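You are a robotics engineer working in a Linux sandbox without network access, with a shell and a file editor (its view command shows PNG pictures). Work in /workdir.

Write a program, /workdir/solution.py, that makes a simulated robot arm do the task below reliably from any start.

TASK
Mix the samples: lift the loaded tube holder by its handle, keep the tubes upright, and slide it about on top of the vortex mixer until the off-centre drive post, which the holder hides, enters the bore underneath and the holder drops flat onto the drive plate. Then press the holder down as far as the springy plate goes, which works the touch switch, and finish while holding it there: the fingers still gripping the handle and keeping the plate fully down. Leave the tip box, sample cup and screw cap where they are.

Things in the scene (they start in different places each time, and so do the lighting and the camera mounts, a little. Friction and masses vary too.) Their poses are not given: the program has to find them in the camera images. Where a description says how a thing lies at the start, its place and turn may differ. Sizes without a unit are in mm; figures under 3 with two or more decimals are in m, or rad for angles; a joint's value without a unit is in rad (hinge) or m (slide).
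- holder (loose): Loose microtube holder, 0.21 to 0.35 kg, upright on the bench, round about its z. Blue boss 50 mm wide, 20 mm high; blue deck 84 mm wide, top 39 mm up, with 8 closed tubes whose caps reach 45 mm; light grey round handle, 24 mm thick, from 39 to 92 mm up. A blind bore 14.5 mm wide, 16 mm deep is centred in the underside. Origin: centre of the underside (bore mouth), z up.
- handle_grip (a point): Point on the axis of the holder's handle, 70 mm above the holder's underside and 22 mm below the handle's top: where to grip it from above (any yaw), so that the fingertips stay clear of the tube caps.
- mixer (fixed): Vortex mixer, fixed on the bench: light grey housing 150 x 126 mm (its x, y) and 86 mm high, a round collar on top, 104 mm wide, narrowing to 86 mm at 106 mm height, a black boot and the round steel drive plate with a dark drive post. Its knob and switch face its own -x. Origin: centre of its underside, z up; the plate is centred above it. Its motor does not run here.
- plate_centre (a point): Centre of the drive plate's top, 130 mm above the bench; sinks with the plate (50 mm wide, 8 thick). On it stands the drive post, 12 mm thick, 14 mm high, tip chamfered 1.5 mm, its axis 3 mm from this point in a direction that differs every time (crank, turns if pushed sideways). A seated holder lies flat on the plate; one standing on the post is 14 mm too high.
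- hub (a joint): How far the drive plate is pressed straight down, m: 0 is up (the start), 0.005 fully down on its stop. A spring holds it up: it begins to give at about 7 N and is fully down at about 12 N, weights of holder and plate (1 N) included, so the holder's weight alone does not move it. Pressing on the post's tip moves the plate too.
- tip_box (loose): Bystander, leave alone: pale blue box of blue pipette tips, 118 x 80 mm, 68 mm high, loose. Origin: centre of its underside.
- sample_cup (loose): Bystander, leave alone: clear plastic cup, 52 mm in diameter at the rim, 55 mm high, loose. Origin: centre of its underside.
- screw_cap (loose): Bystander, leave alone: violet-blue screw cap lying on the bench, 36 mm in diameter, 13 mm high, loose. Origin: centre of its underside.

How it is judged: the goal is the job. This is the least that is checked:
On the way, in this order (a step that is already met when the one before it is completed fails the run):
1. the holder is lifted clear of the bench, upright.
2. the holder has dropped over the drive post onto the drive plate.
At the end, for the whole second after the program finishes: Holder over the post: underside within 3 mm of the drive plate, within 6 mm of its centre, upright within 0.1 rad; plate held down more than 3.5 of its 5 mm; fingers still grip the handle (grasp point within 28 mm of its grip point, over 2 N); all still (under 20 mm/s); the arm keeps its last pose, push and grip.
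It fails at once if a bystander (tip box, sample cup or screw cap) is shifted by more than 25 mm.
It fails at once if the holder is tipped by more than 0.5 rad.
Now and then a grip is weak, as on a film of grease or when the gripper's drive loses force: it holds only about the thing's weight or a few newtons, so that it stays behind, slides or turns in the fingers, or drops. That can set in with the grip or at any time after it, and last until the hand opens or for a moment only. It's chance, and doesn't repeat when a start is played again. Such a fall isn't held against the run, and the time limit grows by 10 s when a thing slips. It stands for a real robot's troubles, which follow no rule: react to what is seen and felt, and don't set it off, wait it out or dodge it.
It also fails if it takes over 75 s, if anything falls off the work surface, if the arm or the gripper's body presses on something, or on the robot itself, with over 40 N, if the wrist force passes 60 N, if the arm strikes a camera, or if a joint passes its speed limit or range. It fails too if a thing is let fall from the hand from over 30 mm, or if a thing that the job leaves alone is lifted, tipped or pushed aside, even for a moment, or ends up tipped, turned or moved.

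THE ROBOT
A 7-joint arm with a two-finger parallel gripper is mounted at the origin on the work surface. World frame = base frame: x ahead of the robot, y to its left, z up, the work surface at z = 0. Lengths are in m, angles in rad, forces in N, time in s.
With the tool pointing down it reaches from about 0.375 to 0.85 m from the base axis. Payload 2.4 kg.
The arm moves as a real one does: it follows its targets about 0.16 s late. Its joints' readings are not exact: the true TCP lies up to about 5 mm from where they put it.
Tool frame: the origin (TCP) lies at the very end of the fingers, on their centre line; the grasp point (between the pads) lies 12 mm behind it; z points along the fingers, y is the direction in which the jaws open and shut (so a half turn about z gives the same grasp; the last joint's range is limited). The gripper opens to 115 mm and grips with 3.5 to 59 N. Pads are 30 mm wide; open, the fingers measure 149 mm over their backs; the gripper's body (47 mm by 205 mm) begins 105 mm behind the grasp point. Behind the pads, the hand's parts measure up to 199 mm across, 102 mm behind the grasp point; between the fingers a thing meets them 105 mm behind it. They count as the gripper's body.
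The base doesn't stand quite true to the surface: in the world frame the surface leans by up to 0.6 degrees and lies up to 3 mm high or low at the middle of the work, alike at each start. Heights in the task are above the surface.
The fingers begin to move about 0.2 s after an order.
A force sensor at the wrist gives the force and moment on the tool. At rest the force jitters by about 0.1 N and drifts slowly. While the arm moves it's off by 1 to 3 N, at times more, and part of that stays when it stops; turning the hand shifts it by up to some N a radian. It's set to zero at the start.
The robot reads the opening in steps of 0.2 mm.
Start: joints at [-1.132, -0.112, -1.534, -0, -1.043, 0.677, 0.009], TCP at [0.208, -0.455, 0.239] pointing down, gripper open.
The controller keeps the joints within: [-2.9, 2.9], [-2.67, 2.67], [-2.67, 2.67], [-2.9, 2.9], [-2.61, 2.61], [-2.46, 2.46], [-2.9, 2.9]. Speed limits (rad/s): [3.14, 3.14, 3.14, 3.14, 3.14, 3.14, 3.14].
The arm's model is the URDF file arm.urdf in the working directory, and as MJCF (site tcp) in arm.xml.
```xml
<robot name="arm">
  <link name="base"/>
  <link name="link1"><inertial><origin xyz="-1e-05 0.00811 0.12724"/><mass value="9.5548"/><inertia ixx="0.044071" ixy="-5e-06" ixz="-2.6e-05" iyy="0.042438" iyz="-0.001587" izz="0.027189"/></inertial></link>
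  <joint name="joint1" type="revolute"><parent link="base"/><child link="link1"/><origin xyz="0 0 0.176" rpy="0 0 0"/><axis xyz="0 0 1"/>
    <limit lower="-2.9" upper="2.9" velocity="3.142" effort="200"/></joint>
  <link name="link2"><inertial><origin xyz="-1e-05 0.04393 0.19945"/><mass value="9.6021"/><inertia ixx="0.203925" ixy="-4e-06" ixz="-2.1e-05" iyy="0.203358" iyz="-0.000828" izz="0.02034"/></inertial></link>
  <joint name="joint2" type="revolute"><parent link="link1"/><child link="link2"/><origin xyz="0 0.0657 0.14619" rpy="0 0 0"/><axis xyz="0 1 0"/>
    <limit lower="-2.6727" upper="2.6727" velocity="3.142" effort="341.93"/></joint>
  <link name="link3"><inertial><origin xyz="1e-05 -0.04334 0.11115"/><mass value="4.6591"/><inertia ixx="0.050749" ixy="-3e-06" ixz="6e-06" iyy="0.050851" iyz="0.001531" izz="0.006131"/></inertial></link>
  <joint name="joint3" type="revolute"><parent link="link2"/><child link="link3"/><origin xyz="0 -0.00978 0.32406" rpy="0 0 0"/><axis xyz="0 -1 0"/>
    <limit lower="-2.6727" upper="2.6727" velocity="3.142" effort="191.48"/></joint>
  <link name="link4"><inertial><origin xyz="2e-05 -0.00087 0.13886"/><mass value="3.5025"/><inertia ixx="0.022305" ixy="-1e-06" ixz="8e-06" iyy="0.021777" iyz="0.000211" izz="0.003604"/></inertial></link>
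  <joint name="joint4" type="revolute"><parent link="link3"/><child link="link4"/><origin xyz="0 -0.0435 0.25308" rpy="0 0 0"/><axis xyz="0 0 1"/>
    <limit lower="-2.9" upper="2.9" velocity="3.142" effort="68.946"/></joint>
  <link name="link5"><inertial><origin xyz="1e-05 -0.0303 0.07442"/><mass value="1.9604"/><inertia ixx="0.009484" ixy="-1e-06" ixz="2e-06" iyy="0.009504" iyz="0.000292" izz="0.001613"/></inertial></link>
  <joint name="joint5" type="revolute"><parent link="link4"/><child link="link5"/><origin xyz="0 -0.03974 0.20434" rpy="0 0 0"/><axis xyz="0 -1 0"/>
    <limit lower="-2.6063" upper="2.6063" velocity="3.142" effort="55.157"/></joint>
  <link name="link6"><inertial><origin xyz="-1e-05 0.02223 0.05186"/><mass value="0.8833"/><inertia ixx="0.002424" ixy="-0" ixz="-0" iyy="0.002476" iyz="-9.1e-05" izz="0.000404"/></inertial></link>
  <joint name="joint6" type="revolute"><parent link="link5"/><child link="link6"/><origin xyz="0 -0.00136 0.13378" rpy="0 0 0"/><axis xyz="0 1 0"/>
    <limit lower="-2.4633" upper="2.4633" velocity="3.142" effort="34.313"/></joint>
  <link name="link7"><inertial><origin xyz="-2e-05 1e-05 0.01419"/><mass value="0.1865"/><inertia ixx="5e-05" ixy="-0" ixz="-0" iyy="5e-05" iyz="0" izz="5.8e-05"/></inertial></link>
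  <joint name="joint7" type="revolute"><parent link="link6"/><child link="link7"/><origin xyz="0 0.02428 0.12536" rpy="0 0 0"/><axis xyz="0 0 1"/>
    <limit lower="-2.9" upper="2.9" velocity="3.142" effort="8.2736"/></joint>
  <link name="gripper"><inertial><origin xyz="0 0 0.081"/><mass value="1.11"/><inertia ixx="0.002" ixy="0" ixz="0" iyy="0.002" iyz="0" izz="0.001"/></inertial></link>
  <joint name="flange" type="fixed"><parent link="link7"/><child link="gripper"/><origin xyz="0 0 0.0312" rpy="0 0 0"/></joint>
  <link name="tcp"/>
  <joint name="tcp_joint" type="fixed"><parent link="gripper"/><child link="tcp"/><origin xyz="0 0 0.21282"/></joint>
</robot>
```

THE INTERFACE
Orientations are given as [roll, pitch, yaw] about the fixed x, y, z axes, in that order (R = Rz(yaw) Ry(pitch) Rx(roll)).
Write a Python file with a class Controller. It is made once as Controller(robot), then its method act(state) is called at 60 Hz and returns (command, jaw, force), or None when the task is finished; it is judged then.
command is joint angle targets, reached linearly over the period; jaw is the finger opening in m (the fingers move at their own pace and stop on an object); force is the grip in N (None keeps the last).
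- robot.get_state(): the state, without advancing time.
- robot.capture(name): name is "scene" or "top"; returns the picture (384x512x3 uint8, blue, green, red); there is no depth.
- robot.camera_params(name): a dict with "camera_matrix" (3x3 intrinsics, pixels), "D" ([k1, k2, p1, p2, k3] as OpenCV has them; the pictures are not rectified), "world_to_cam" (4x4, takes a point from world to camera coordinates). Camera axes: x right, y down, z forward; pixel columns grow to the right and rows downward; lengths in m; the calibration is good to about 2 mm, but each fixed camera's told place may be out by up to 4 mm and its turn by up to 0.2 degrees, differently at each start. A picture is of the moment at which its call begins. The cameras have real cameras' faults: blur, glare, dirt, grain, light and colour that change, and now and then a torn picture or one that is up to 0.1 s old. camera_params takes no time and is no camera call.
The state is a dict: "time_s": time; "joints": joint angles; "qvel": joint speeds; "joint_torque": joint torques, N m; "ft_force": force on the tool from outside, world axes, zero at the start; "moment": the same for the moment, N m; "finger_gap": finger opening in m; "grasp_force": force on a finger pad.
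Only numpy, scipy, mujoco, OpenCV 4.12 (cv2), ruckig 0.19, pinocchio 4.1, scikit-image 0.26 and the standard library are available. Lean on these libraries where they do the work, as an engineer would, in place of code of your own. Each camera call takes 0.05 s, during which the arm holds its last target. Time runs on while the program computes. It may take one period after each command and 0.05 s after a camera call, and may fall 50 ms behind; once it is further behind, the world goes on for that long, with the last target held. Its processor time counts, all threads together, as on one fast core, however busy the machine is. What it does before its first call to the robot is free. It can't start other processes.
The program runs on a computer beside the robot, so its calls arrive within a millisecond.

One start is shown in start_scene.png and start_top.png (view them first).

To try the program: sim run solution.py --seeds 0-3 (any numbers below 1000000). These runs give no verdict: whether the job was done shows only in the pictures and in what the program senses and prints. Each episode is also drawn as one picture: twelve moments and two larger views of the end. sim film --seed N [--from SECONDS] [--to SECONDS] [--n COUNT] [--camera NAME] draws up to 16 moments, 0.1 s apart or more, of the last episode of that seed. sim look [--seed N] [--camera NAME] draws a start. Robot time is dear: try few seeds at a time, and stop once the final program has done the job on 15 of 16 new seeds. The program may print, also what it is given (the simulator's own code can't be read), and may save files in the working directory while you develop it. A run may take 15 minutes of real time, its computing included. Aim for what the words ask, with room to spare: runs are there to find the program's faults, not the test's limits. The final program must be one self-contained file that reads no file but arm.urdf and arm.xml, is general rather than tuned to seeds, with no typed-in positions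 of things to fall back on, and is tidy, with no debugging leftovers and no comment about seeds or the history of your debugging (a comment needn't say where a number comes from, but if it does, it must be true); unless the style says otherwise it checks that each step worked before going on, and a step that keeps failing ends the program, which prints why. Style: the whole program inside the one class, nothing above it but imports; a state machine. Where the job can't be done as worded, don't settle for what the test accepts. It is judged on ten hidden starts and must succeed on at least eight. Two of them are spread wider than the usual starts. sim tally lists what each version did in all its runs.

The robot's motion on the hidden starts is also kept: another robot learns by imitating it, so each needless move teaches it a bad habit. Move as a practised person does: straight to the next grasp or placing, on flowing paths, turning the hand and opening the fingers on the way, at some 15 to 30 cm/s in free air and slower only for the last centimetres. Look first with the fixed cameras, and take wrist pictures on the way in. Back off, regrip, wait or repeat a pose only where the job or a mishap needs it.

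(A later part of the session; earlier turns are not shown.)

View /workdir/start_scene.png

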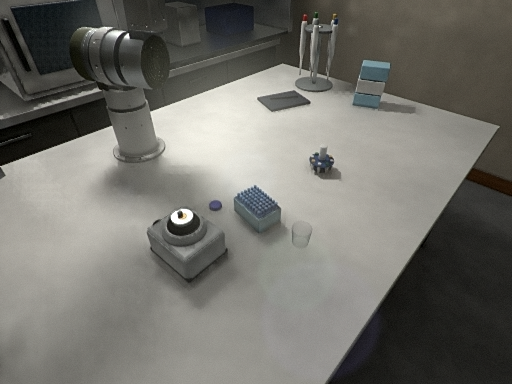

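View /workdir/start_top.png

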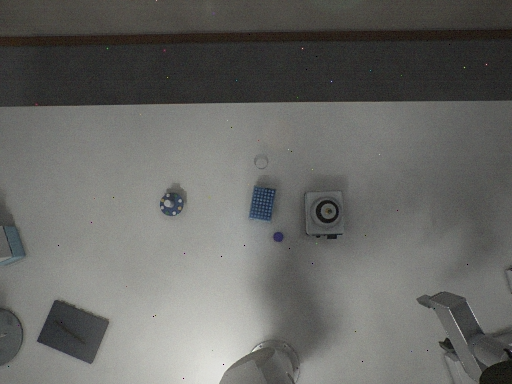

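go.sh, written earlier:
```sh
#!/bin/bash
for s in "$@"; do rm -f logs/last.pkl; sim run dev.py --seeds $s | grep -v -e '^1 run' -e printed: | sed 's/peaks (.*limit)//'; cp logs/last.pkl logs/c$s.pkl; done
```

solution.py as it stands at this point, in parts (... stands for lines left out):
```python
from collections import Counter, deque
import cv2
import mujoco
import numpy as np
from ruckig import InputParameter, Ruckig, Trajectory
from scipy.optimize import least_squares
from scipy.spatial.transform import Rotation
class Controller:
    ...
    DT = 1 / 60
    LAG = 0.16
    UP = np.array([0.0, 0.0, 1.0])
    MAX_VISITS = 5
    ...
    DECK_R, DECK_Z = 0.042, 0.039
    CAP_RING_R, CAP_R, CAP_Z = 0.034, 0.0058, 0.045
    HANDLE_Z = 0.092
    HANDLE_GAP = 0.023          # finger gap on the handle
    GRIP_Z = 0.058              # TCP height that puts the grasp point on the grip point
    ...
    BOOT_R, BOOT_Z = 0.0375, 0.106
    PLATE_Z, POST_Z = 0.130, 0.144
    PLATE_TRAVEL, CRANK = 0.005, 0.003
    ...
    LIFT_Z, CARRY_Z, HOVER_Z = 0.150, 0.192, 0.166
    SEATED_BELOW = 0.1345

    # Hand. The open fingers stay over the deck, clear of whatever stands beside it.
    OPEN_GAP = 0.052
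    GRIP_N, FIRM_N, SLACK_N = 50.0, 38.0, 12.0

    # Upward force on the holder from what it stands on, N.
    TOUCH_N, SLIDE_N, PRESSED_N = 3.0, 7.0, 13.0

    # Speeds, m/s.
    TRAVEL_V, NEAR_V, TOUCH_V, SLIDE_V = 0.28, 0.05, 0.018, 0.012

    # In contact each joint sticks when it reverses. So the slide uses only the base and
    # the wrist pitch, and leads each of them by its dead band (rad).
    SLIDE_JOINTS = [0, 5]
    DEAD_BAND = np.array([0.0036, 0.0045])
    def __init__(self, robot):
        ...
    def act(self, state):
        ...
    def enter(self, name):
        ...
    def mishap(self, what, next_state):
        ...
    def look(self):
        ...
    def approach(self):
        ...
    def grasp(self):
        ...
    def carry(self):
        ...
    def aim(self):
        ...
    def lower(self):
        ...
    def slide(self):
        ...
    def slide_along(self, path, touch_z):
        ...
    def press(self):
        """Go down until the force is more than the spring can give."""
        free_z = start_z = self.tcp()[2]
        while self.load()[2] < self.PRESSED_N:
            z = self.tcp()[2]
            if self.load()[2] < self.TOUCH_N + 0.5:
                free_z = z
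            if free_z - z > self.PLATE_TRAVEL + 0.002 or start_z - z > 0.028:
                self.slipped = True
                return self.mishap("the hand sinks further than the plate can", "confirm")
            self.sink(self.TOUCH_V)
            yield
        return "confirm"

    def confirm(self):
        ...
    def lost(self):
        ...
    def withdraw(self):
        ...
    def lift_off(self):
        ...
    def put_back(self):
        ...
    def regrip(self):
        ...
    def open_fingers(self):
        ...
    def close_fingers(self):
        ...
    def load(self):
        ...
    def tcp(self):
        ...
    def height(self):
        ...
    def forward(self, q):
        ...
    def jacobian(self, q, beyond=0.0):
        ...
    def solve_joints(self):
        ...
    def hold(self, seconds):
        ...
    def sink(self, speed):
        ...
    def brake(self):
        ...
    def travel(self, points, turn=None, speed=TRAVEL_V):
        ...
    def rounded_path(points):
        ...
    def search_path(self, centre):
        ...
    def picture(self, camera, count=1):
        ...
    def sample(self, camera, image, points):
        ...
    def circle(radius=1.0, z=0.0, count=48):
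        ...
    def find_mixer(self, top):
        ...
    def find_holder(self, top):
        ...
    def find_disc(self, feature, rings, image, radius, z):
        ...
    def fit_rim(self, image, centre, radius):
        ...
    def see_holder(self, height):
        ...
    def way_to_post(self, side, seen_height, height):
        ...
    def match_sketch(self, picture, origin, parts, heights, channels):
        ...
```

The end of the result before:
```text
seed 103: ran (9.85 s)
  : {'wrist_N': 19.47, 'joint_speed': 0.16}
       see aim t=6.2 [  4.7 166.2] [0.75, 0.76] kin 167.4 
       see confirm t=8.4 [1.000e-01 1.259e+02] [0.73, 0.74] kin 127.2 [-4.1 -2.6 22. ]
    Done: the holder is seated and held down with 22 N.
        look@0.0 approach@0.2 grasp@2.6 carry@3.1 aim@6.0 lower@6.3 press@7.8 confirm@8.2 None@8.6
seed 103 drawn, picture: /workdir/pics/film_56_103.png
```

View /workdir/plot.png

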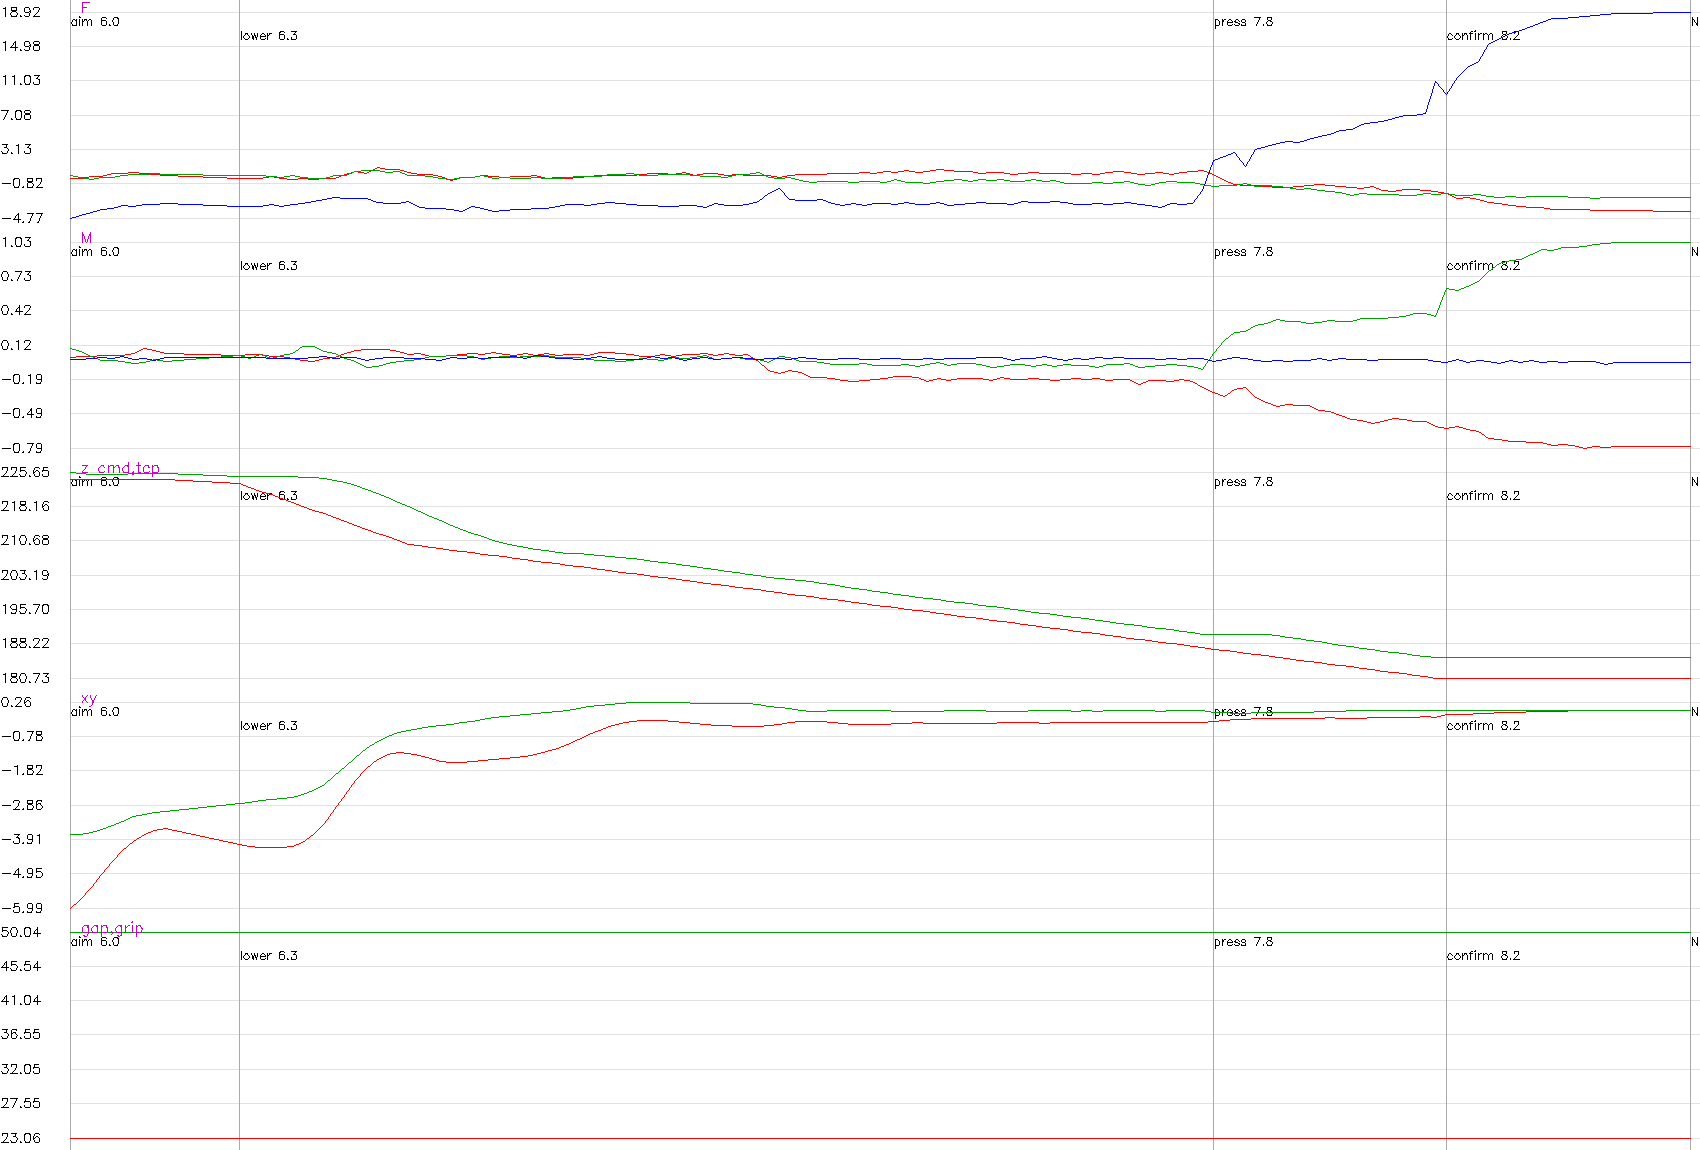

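```bash
cd /workdir; sed -i 's/PRESSED_N = 3.0, 7.0, 13.0/PRESSED_N = 3.0, 7.0, 16.0/; s/Go down until the force is more than the spring can give/Go down until the force is well above what the spring can give/' solution.py; sim run solution.py --seeds 200-207 | grep -v -e printed: -e drawn | sed 's/peaks (.*limit)//'; sim run solution.py --seeds 208-215 | grep -v -e printed: -e drawn | sed 's/peaks (.*limit)//'
python3 - <<'E'
import cv2,glob,numpy as np
ts=[]
for s in range(200,216):
    im=cv2.imread(glob.glob(f'pics/film_*_{s}.png')[0]);a=im[675:,600:][90:400,100:440];b=cv2.resize(im[:225,:300],(600,450))[90:400,100:440];ts+=[b,a]
for k in (0,1): cv2.imwrite(f'end{k}.png',np.vstack([np.hstack(ts[k*16+i*4:k*16+i*4+4]) for i in range(4)]))
E
```

View /workdir/end0.png

View /workdir/end1.png

```text
seed 200: ran (11.08 s)
  : {'wrist_N': 24.38, 'joint_speed': 0.17}
    Done: the holder is seated and held down with 26 N.
seed 201: ran (12.35 s)
  : {'wrist_N': 24.31, 'joint_speed': 0.16}
    Done: the holder is seated and held down with 25 N.
seed 202: ran (11.65 s)
  : {'wrist_N': 20.57, 'joint_speed': 0.18}
    Done: the holder is seated and held down with 23 N.
seed 203: ran (13.52 s)
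  : {'wrist_N': 23.41, 'joint_speed': 0.18}
    Done: the holder is seated and held down with 26 N.
seed 204: ran (11.1 s)
  : {'wrist_N': 23.61, 'joint_speed': 0.17}
    Done: the holder is seated and held down with 25 N.
seed 205: ran (14.07 s)
  : {'wrist_N': 23.83, 'joint_speed': 0.16}
    5.4 s, carry: the grip went weak
    5.5 s, put_back: the holder slid out of the fingers
    Done: the holder is seated and held down with 25 N.
seed 206: ran (11.7 s)
  : {'wrist_N': 24.76, 'joint_speed': 0.16}
    Done: the holder is seated and held down with 25 N.
seed 207: ran (13.38 s)
  : {'wrist_N': 24.18, 'joint_speed': 0.17}
    Done: the holder is seated and held down with 27 N.
8 run
seed 208: ran (12.08 s)
  : {'wrist_N': 23.0, 'joint_speed': 0.16}
    Done: the holder is seated and held down with 25 N.
seed 209: ran (10.2 s)
  : {'wrist_N': 25.35, 'joint_speed': 0.17}
    Done: the holder is seated and held down with 27 N.
seed 210: ran (10.58 s)
  : {'wrist_N': 24.81, 'joint_speed': 0.16}
    Done: the holder is seated and held down with 27 N.
seed 211: ran (11.83 s)
  : {'wrist_N': 24.15, 'joint_speed': 0.17}
    Done: the holder is seated and held down with 26 N.
seed 212: ran (10.47 s)
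  : {'wrist_N': 22.3, 'joint_speed': 0.18}
    Done: the holder is seated and held down with 25 N.
seed 213: ran (10.18 s)
  : {'wrist_N': 25.32, 'joint_speed': 0.18}
    Done: the holder is seated and held down with 26 N.
seed 214: ran (11.08 s)
  : {'wrist_N': 26.12, 'joint_speed': 0.19}
    Done: the holder is seated and held down with 27 N.
seed 215: ran (14.1 s)
  : {'wrist_N': 19.77, 'joint_speed': 0.19}
    5.1 s, carry: the holder slid out of the fingers
    Done: the holder is seated and held down with 22 N.
8 run
```

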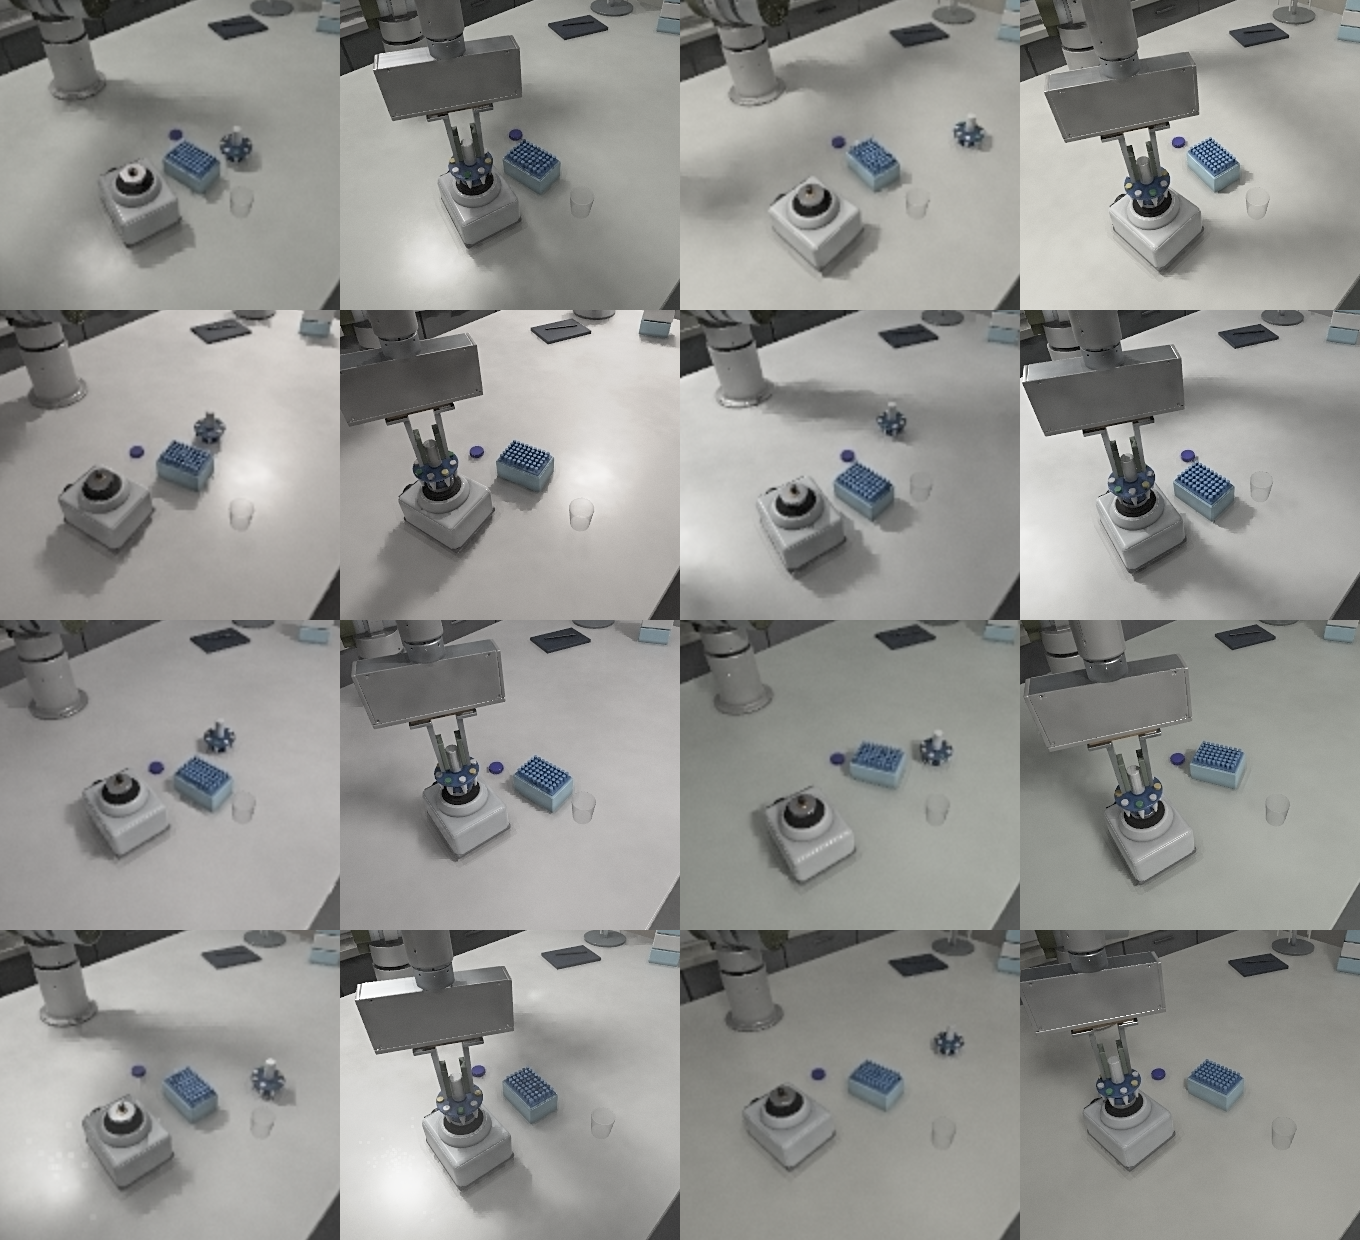

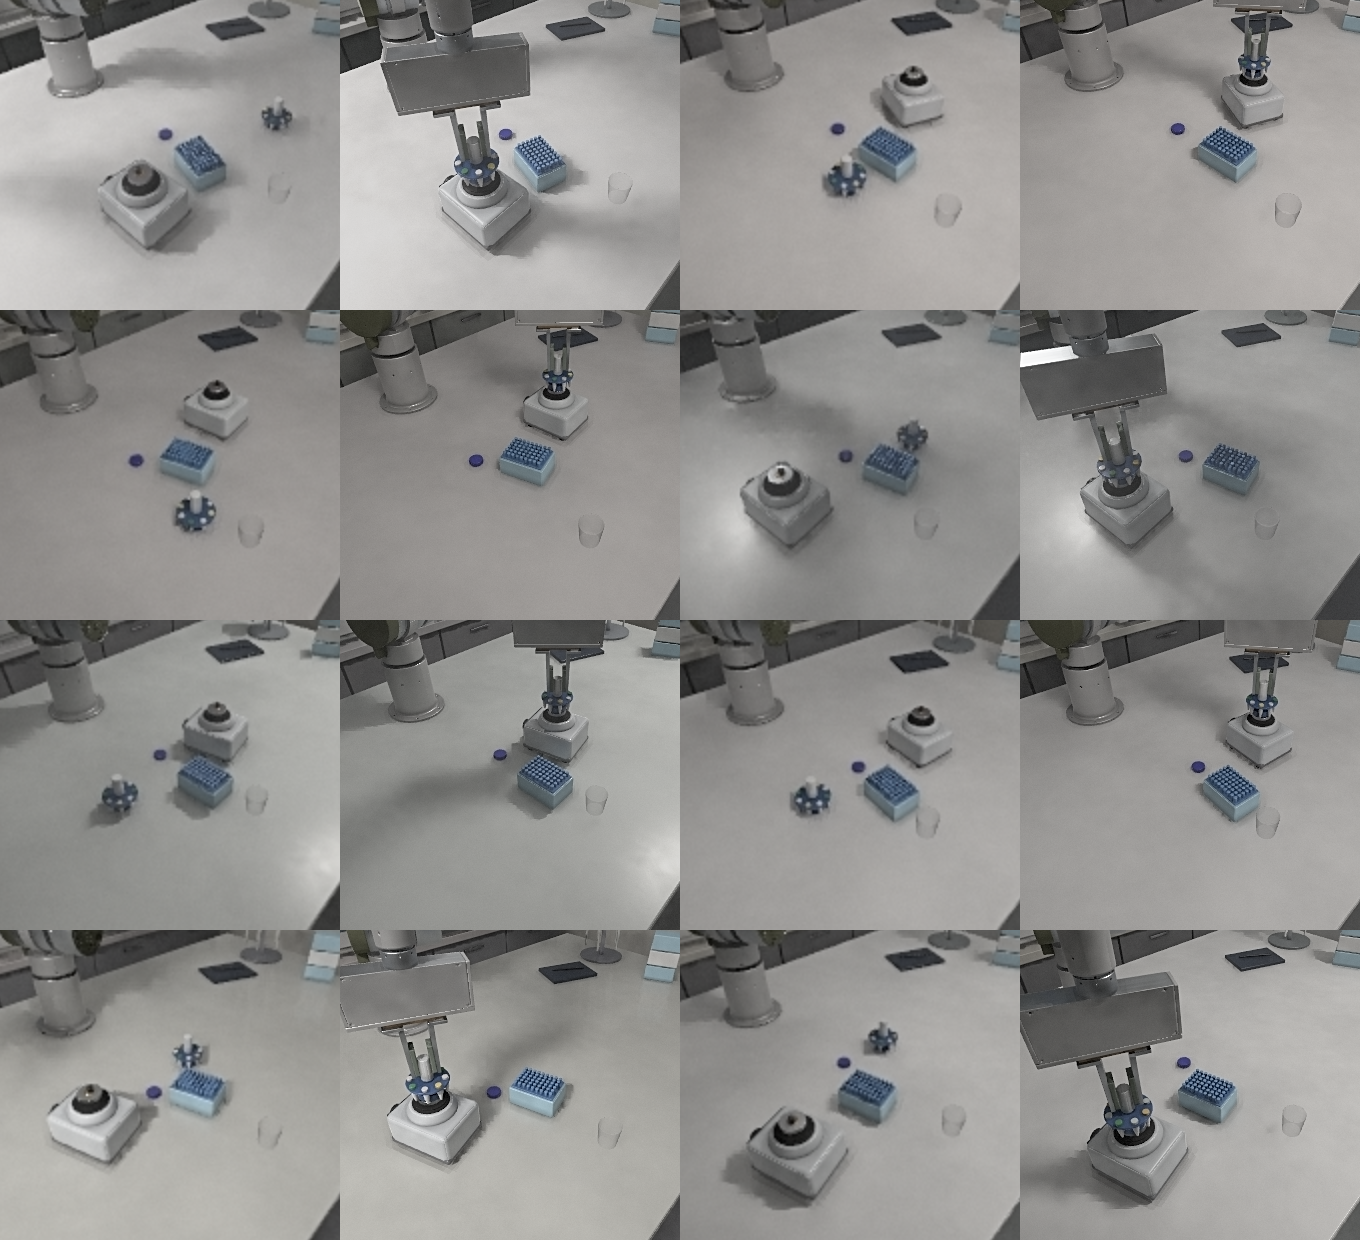

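```bash
cd /workdir; a=$(sim film --seed 215 --from 4.2 --to 7.2 --n 16 | awk '{print $2}'); cp $a f215.png; a=$(sim film --seed 205 --from 4.6 --to 7.6 --n 16| awk '{print $2}'); cp $a f205.png; sim tally | tail -8; grep -n -i -e seed -e debug solution.py; mkdir -p scratch; mv *.pkl common.py vis.py sv.py tune.py off.py inj.* go.sh tail.py dev.py v1.py proto.py probe.py plot*.p* pv.* j.py z.py z_*.png m_*.png mont.py sv.png end?.png data logs scratch/ 2>/dev/null; ls
```

View /workdir/f215.png

View /workdir/f205.png

```text
version 16, dev.py: 1 runs, on seeds 3; peak wrist force 22 N, highest fall 0 mm, largest shift of a thing to be left alone 0 mm
version 17, dev.py: 1 runs, on seeds 9; peak wrist force 19 N, highest fall 11 mm, largest shift of a thing to be left alone 0 mm
version 18, dev.py: 1 runs, on seeds 11; peak wrist force 21 N, highest fall 0 mm, largest shift of a thing to be left alone 0 mm
version 19, dev.py: 1 runs, on seeds 13; peak wrist force 6 N, highest fall 53 mm, largest shift of a thing to be left alone 0 mm
version 20, dev.py: 1 runs, on seeds 6; peak wrist force 20 N, highest fall 0 mm, largest shift of a thing to be left alone 0 mm
version 21, solution.py: 8 runs, on seeds 100-107; peak wrist force 22 N, highest fall 0 mm, largest shift of a thing to be left alone 0 mm
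version 22, dev.py: 1 runs, on seeds 103; peak wrist force 20 N, highest fall 0 mm, largest shift of a thing to be left alone 0 mm
version 23, solution.py as it stands: 16 runs, on seeds 200-215; peak wrist force 26 N, highest fall 0 mm, largest shift of a thing to be left alone 0 mm
arm.urdf
arm.xml
f205.png
f215.png
pics
scratch
solution.py
start_scene.png
start_top.png
```

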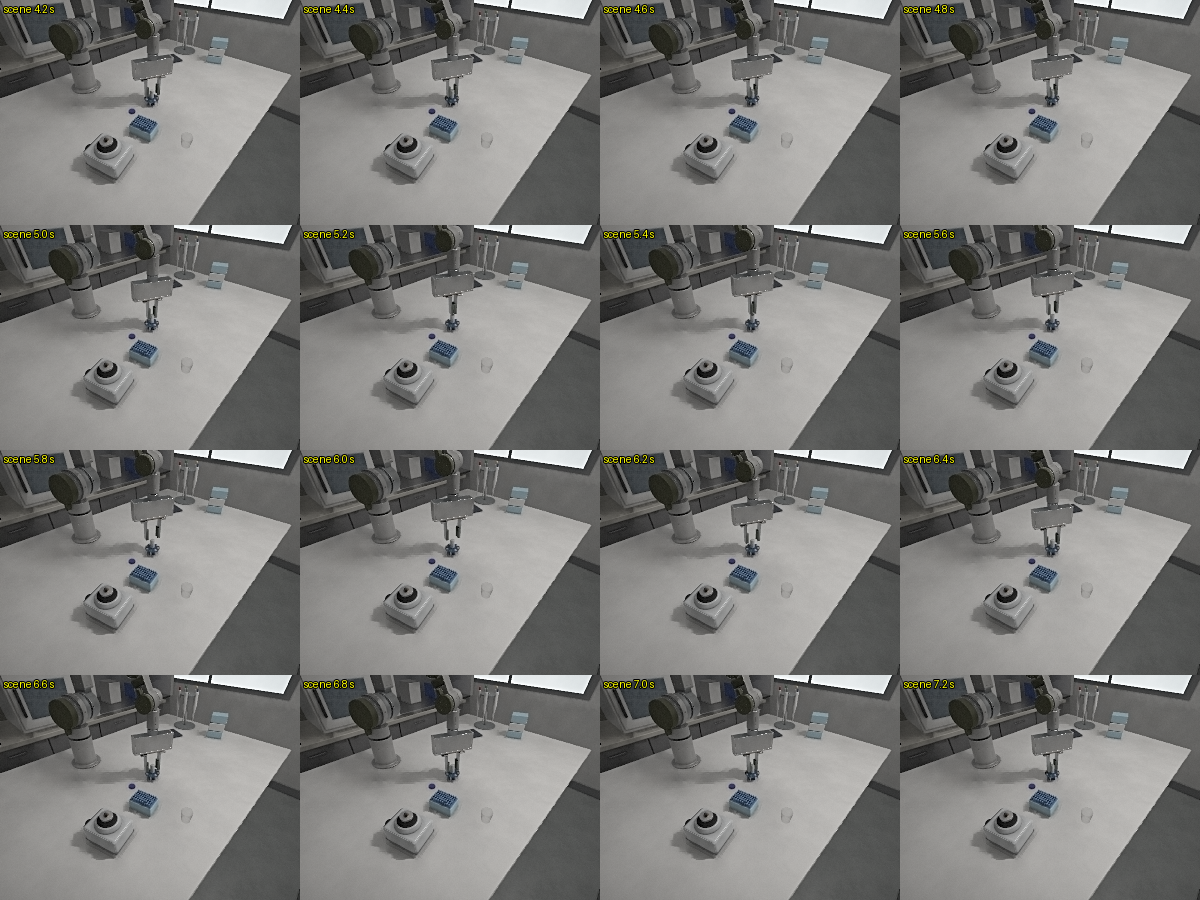

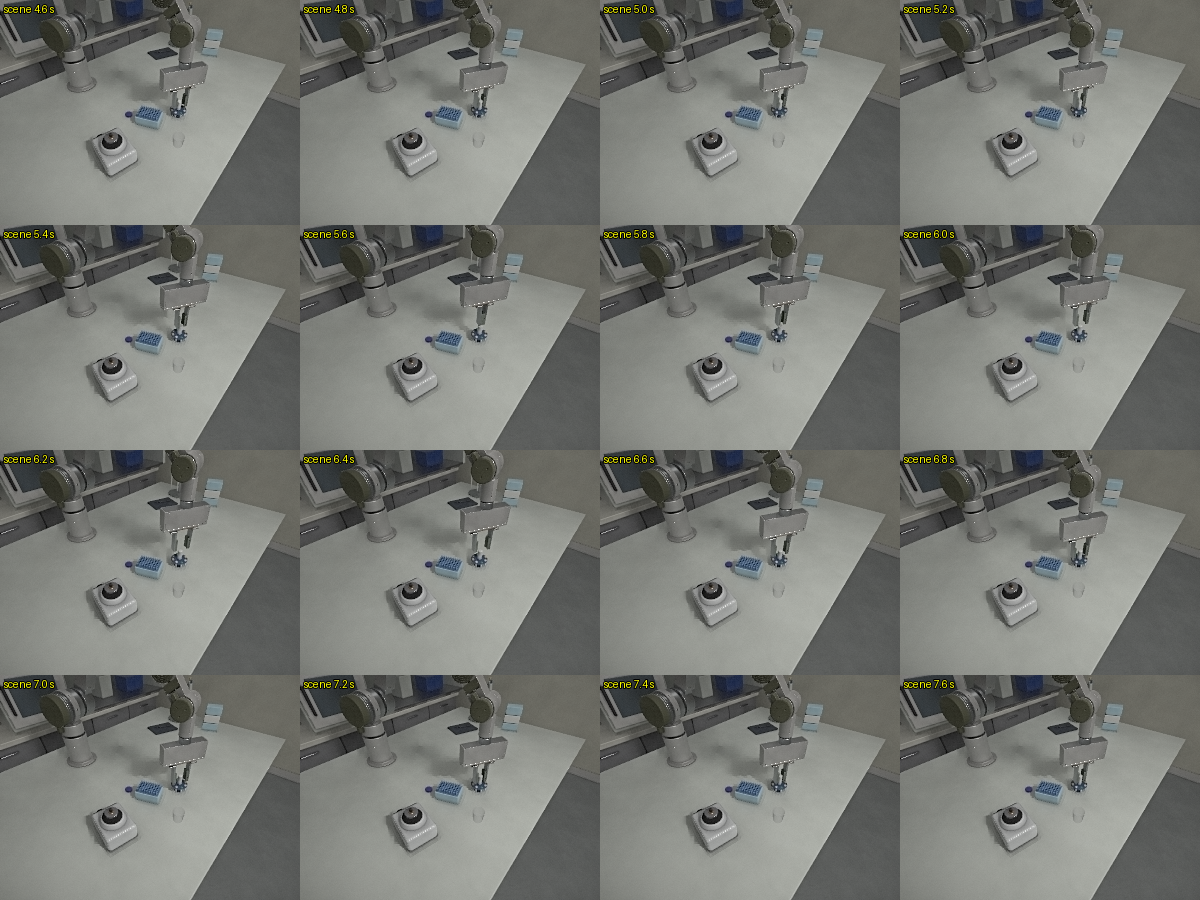

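```bash
cd /workdir; mv f2*.png scratch/; sim tally | cut -c1-170
```

```text
versions 1-11: 38 runs
version 12, dev.py: 1 runs, on seeds 14; peak wrist force 5 N, highest fall 129 mm, largest shift of a thing to be left alone 0 mm
version 13, dev.py: 1 runs, on seeds 13; peak wrist force 20 N, highest fall 76 mm, largest shift of a thing to be left alone 12 mm
version 14, dev.py: 1 runs, on seeds 15; peak wrist force 5 N, highest fall 132 mm, largest shift of a thing to be left alone 0 mm
version 15, dev.py: 1 runs, on seeds 15; peak wrist force 21 N, highest fall 1 mm, largest shift of a thing to be left alone 0 mm
version 16, dev.py: 1 runs, on seeds 3; peak wrist force 22 N, highest fall 0 mm, largest shift of a thing to be left alone 0 mm
version 17, dev.py: 1 runs, on seeds 9; peak wrist force 19 N, highest fall 11 mm, largest shift of a thing to be left alone 0 mm
version 18, dev.py: 1 runs, on seeds 11; peak wrist force 21 N, highest fall 0 mm, largest shift of a thing to be left alone 0 mm
version 19, dev.py: 1 runs, on seeds 13; peak wrist force 6 N, highest fall 53 mm, largest shift of a thing to be left alone 0 mm
version 20, dev.py: 1 runs, on seeds 6; peak wrist force 20 N, highest fall 0 mm, largest shift of a thing to be left alone 0 mm
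version 21, solution.py: 8 runs, on seeds 100-107; peak wrist force 22 N, highest fall 0 mm, largest shift of a thing to be left alone 0 mm
version 22, dev.py: 1 runs, on seeds 103; peak wrist force 20 N, highest fall 0 mm, largest shift of a thing to be left alone 0 mm
version 23, solution.py as it stands: 16 runs, on seeds 200-215; peak wrist force 26 N, highest fall 0 mm, largest shift of a thing to be left alone 0 mm
```

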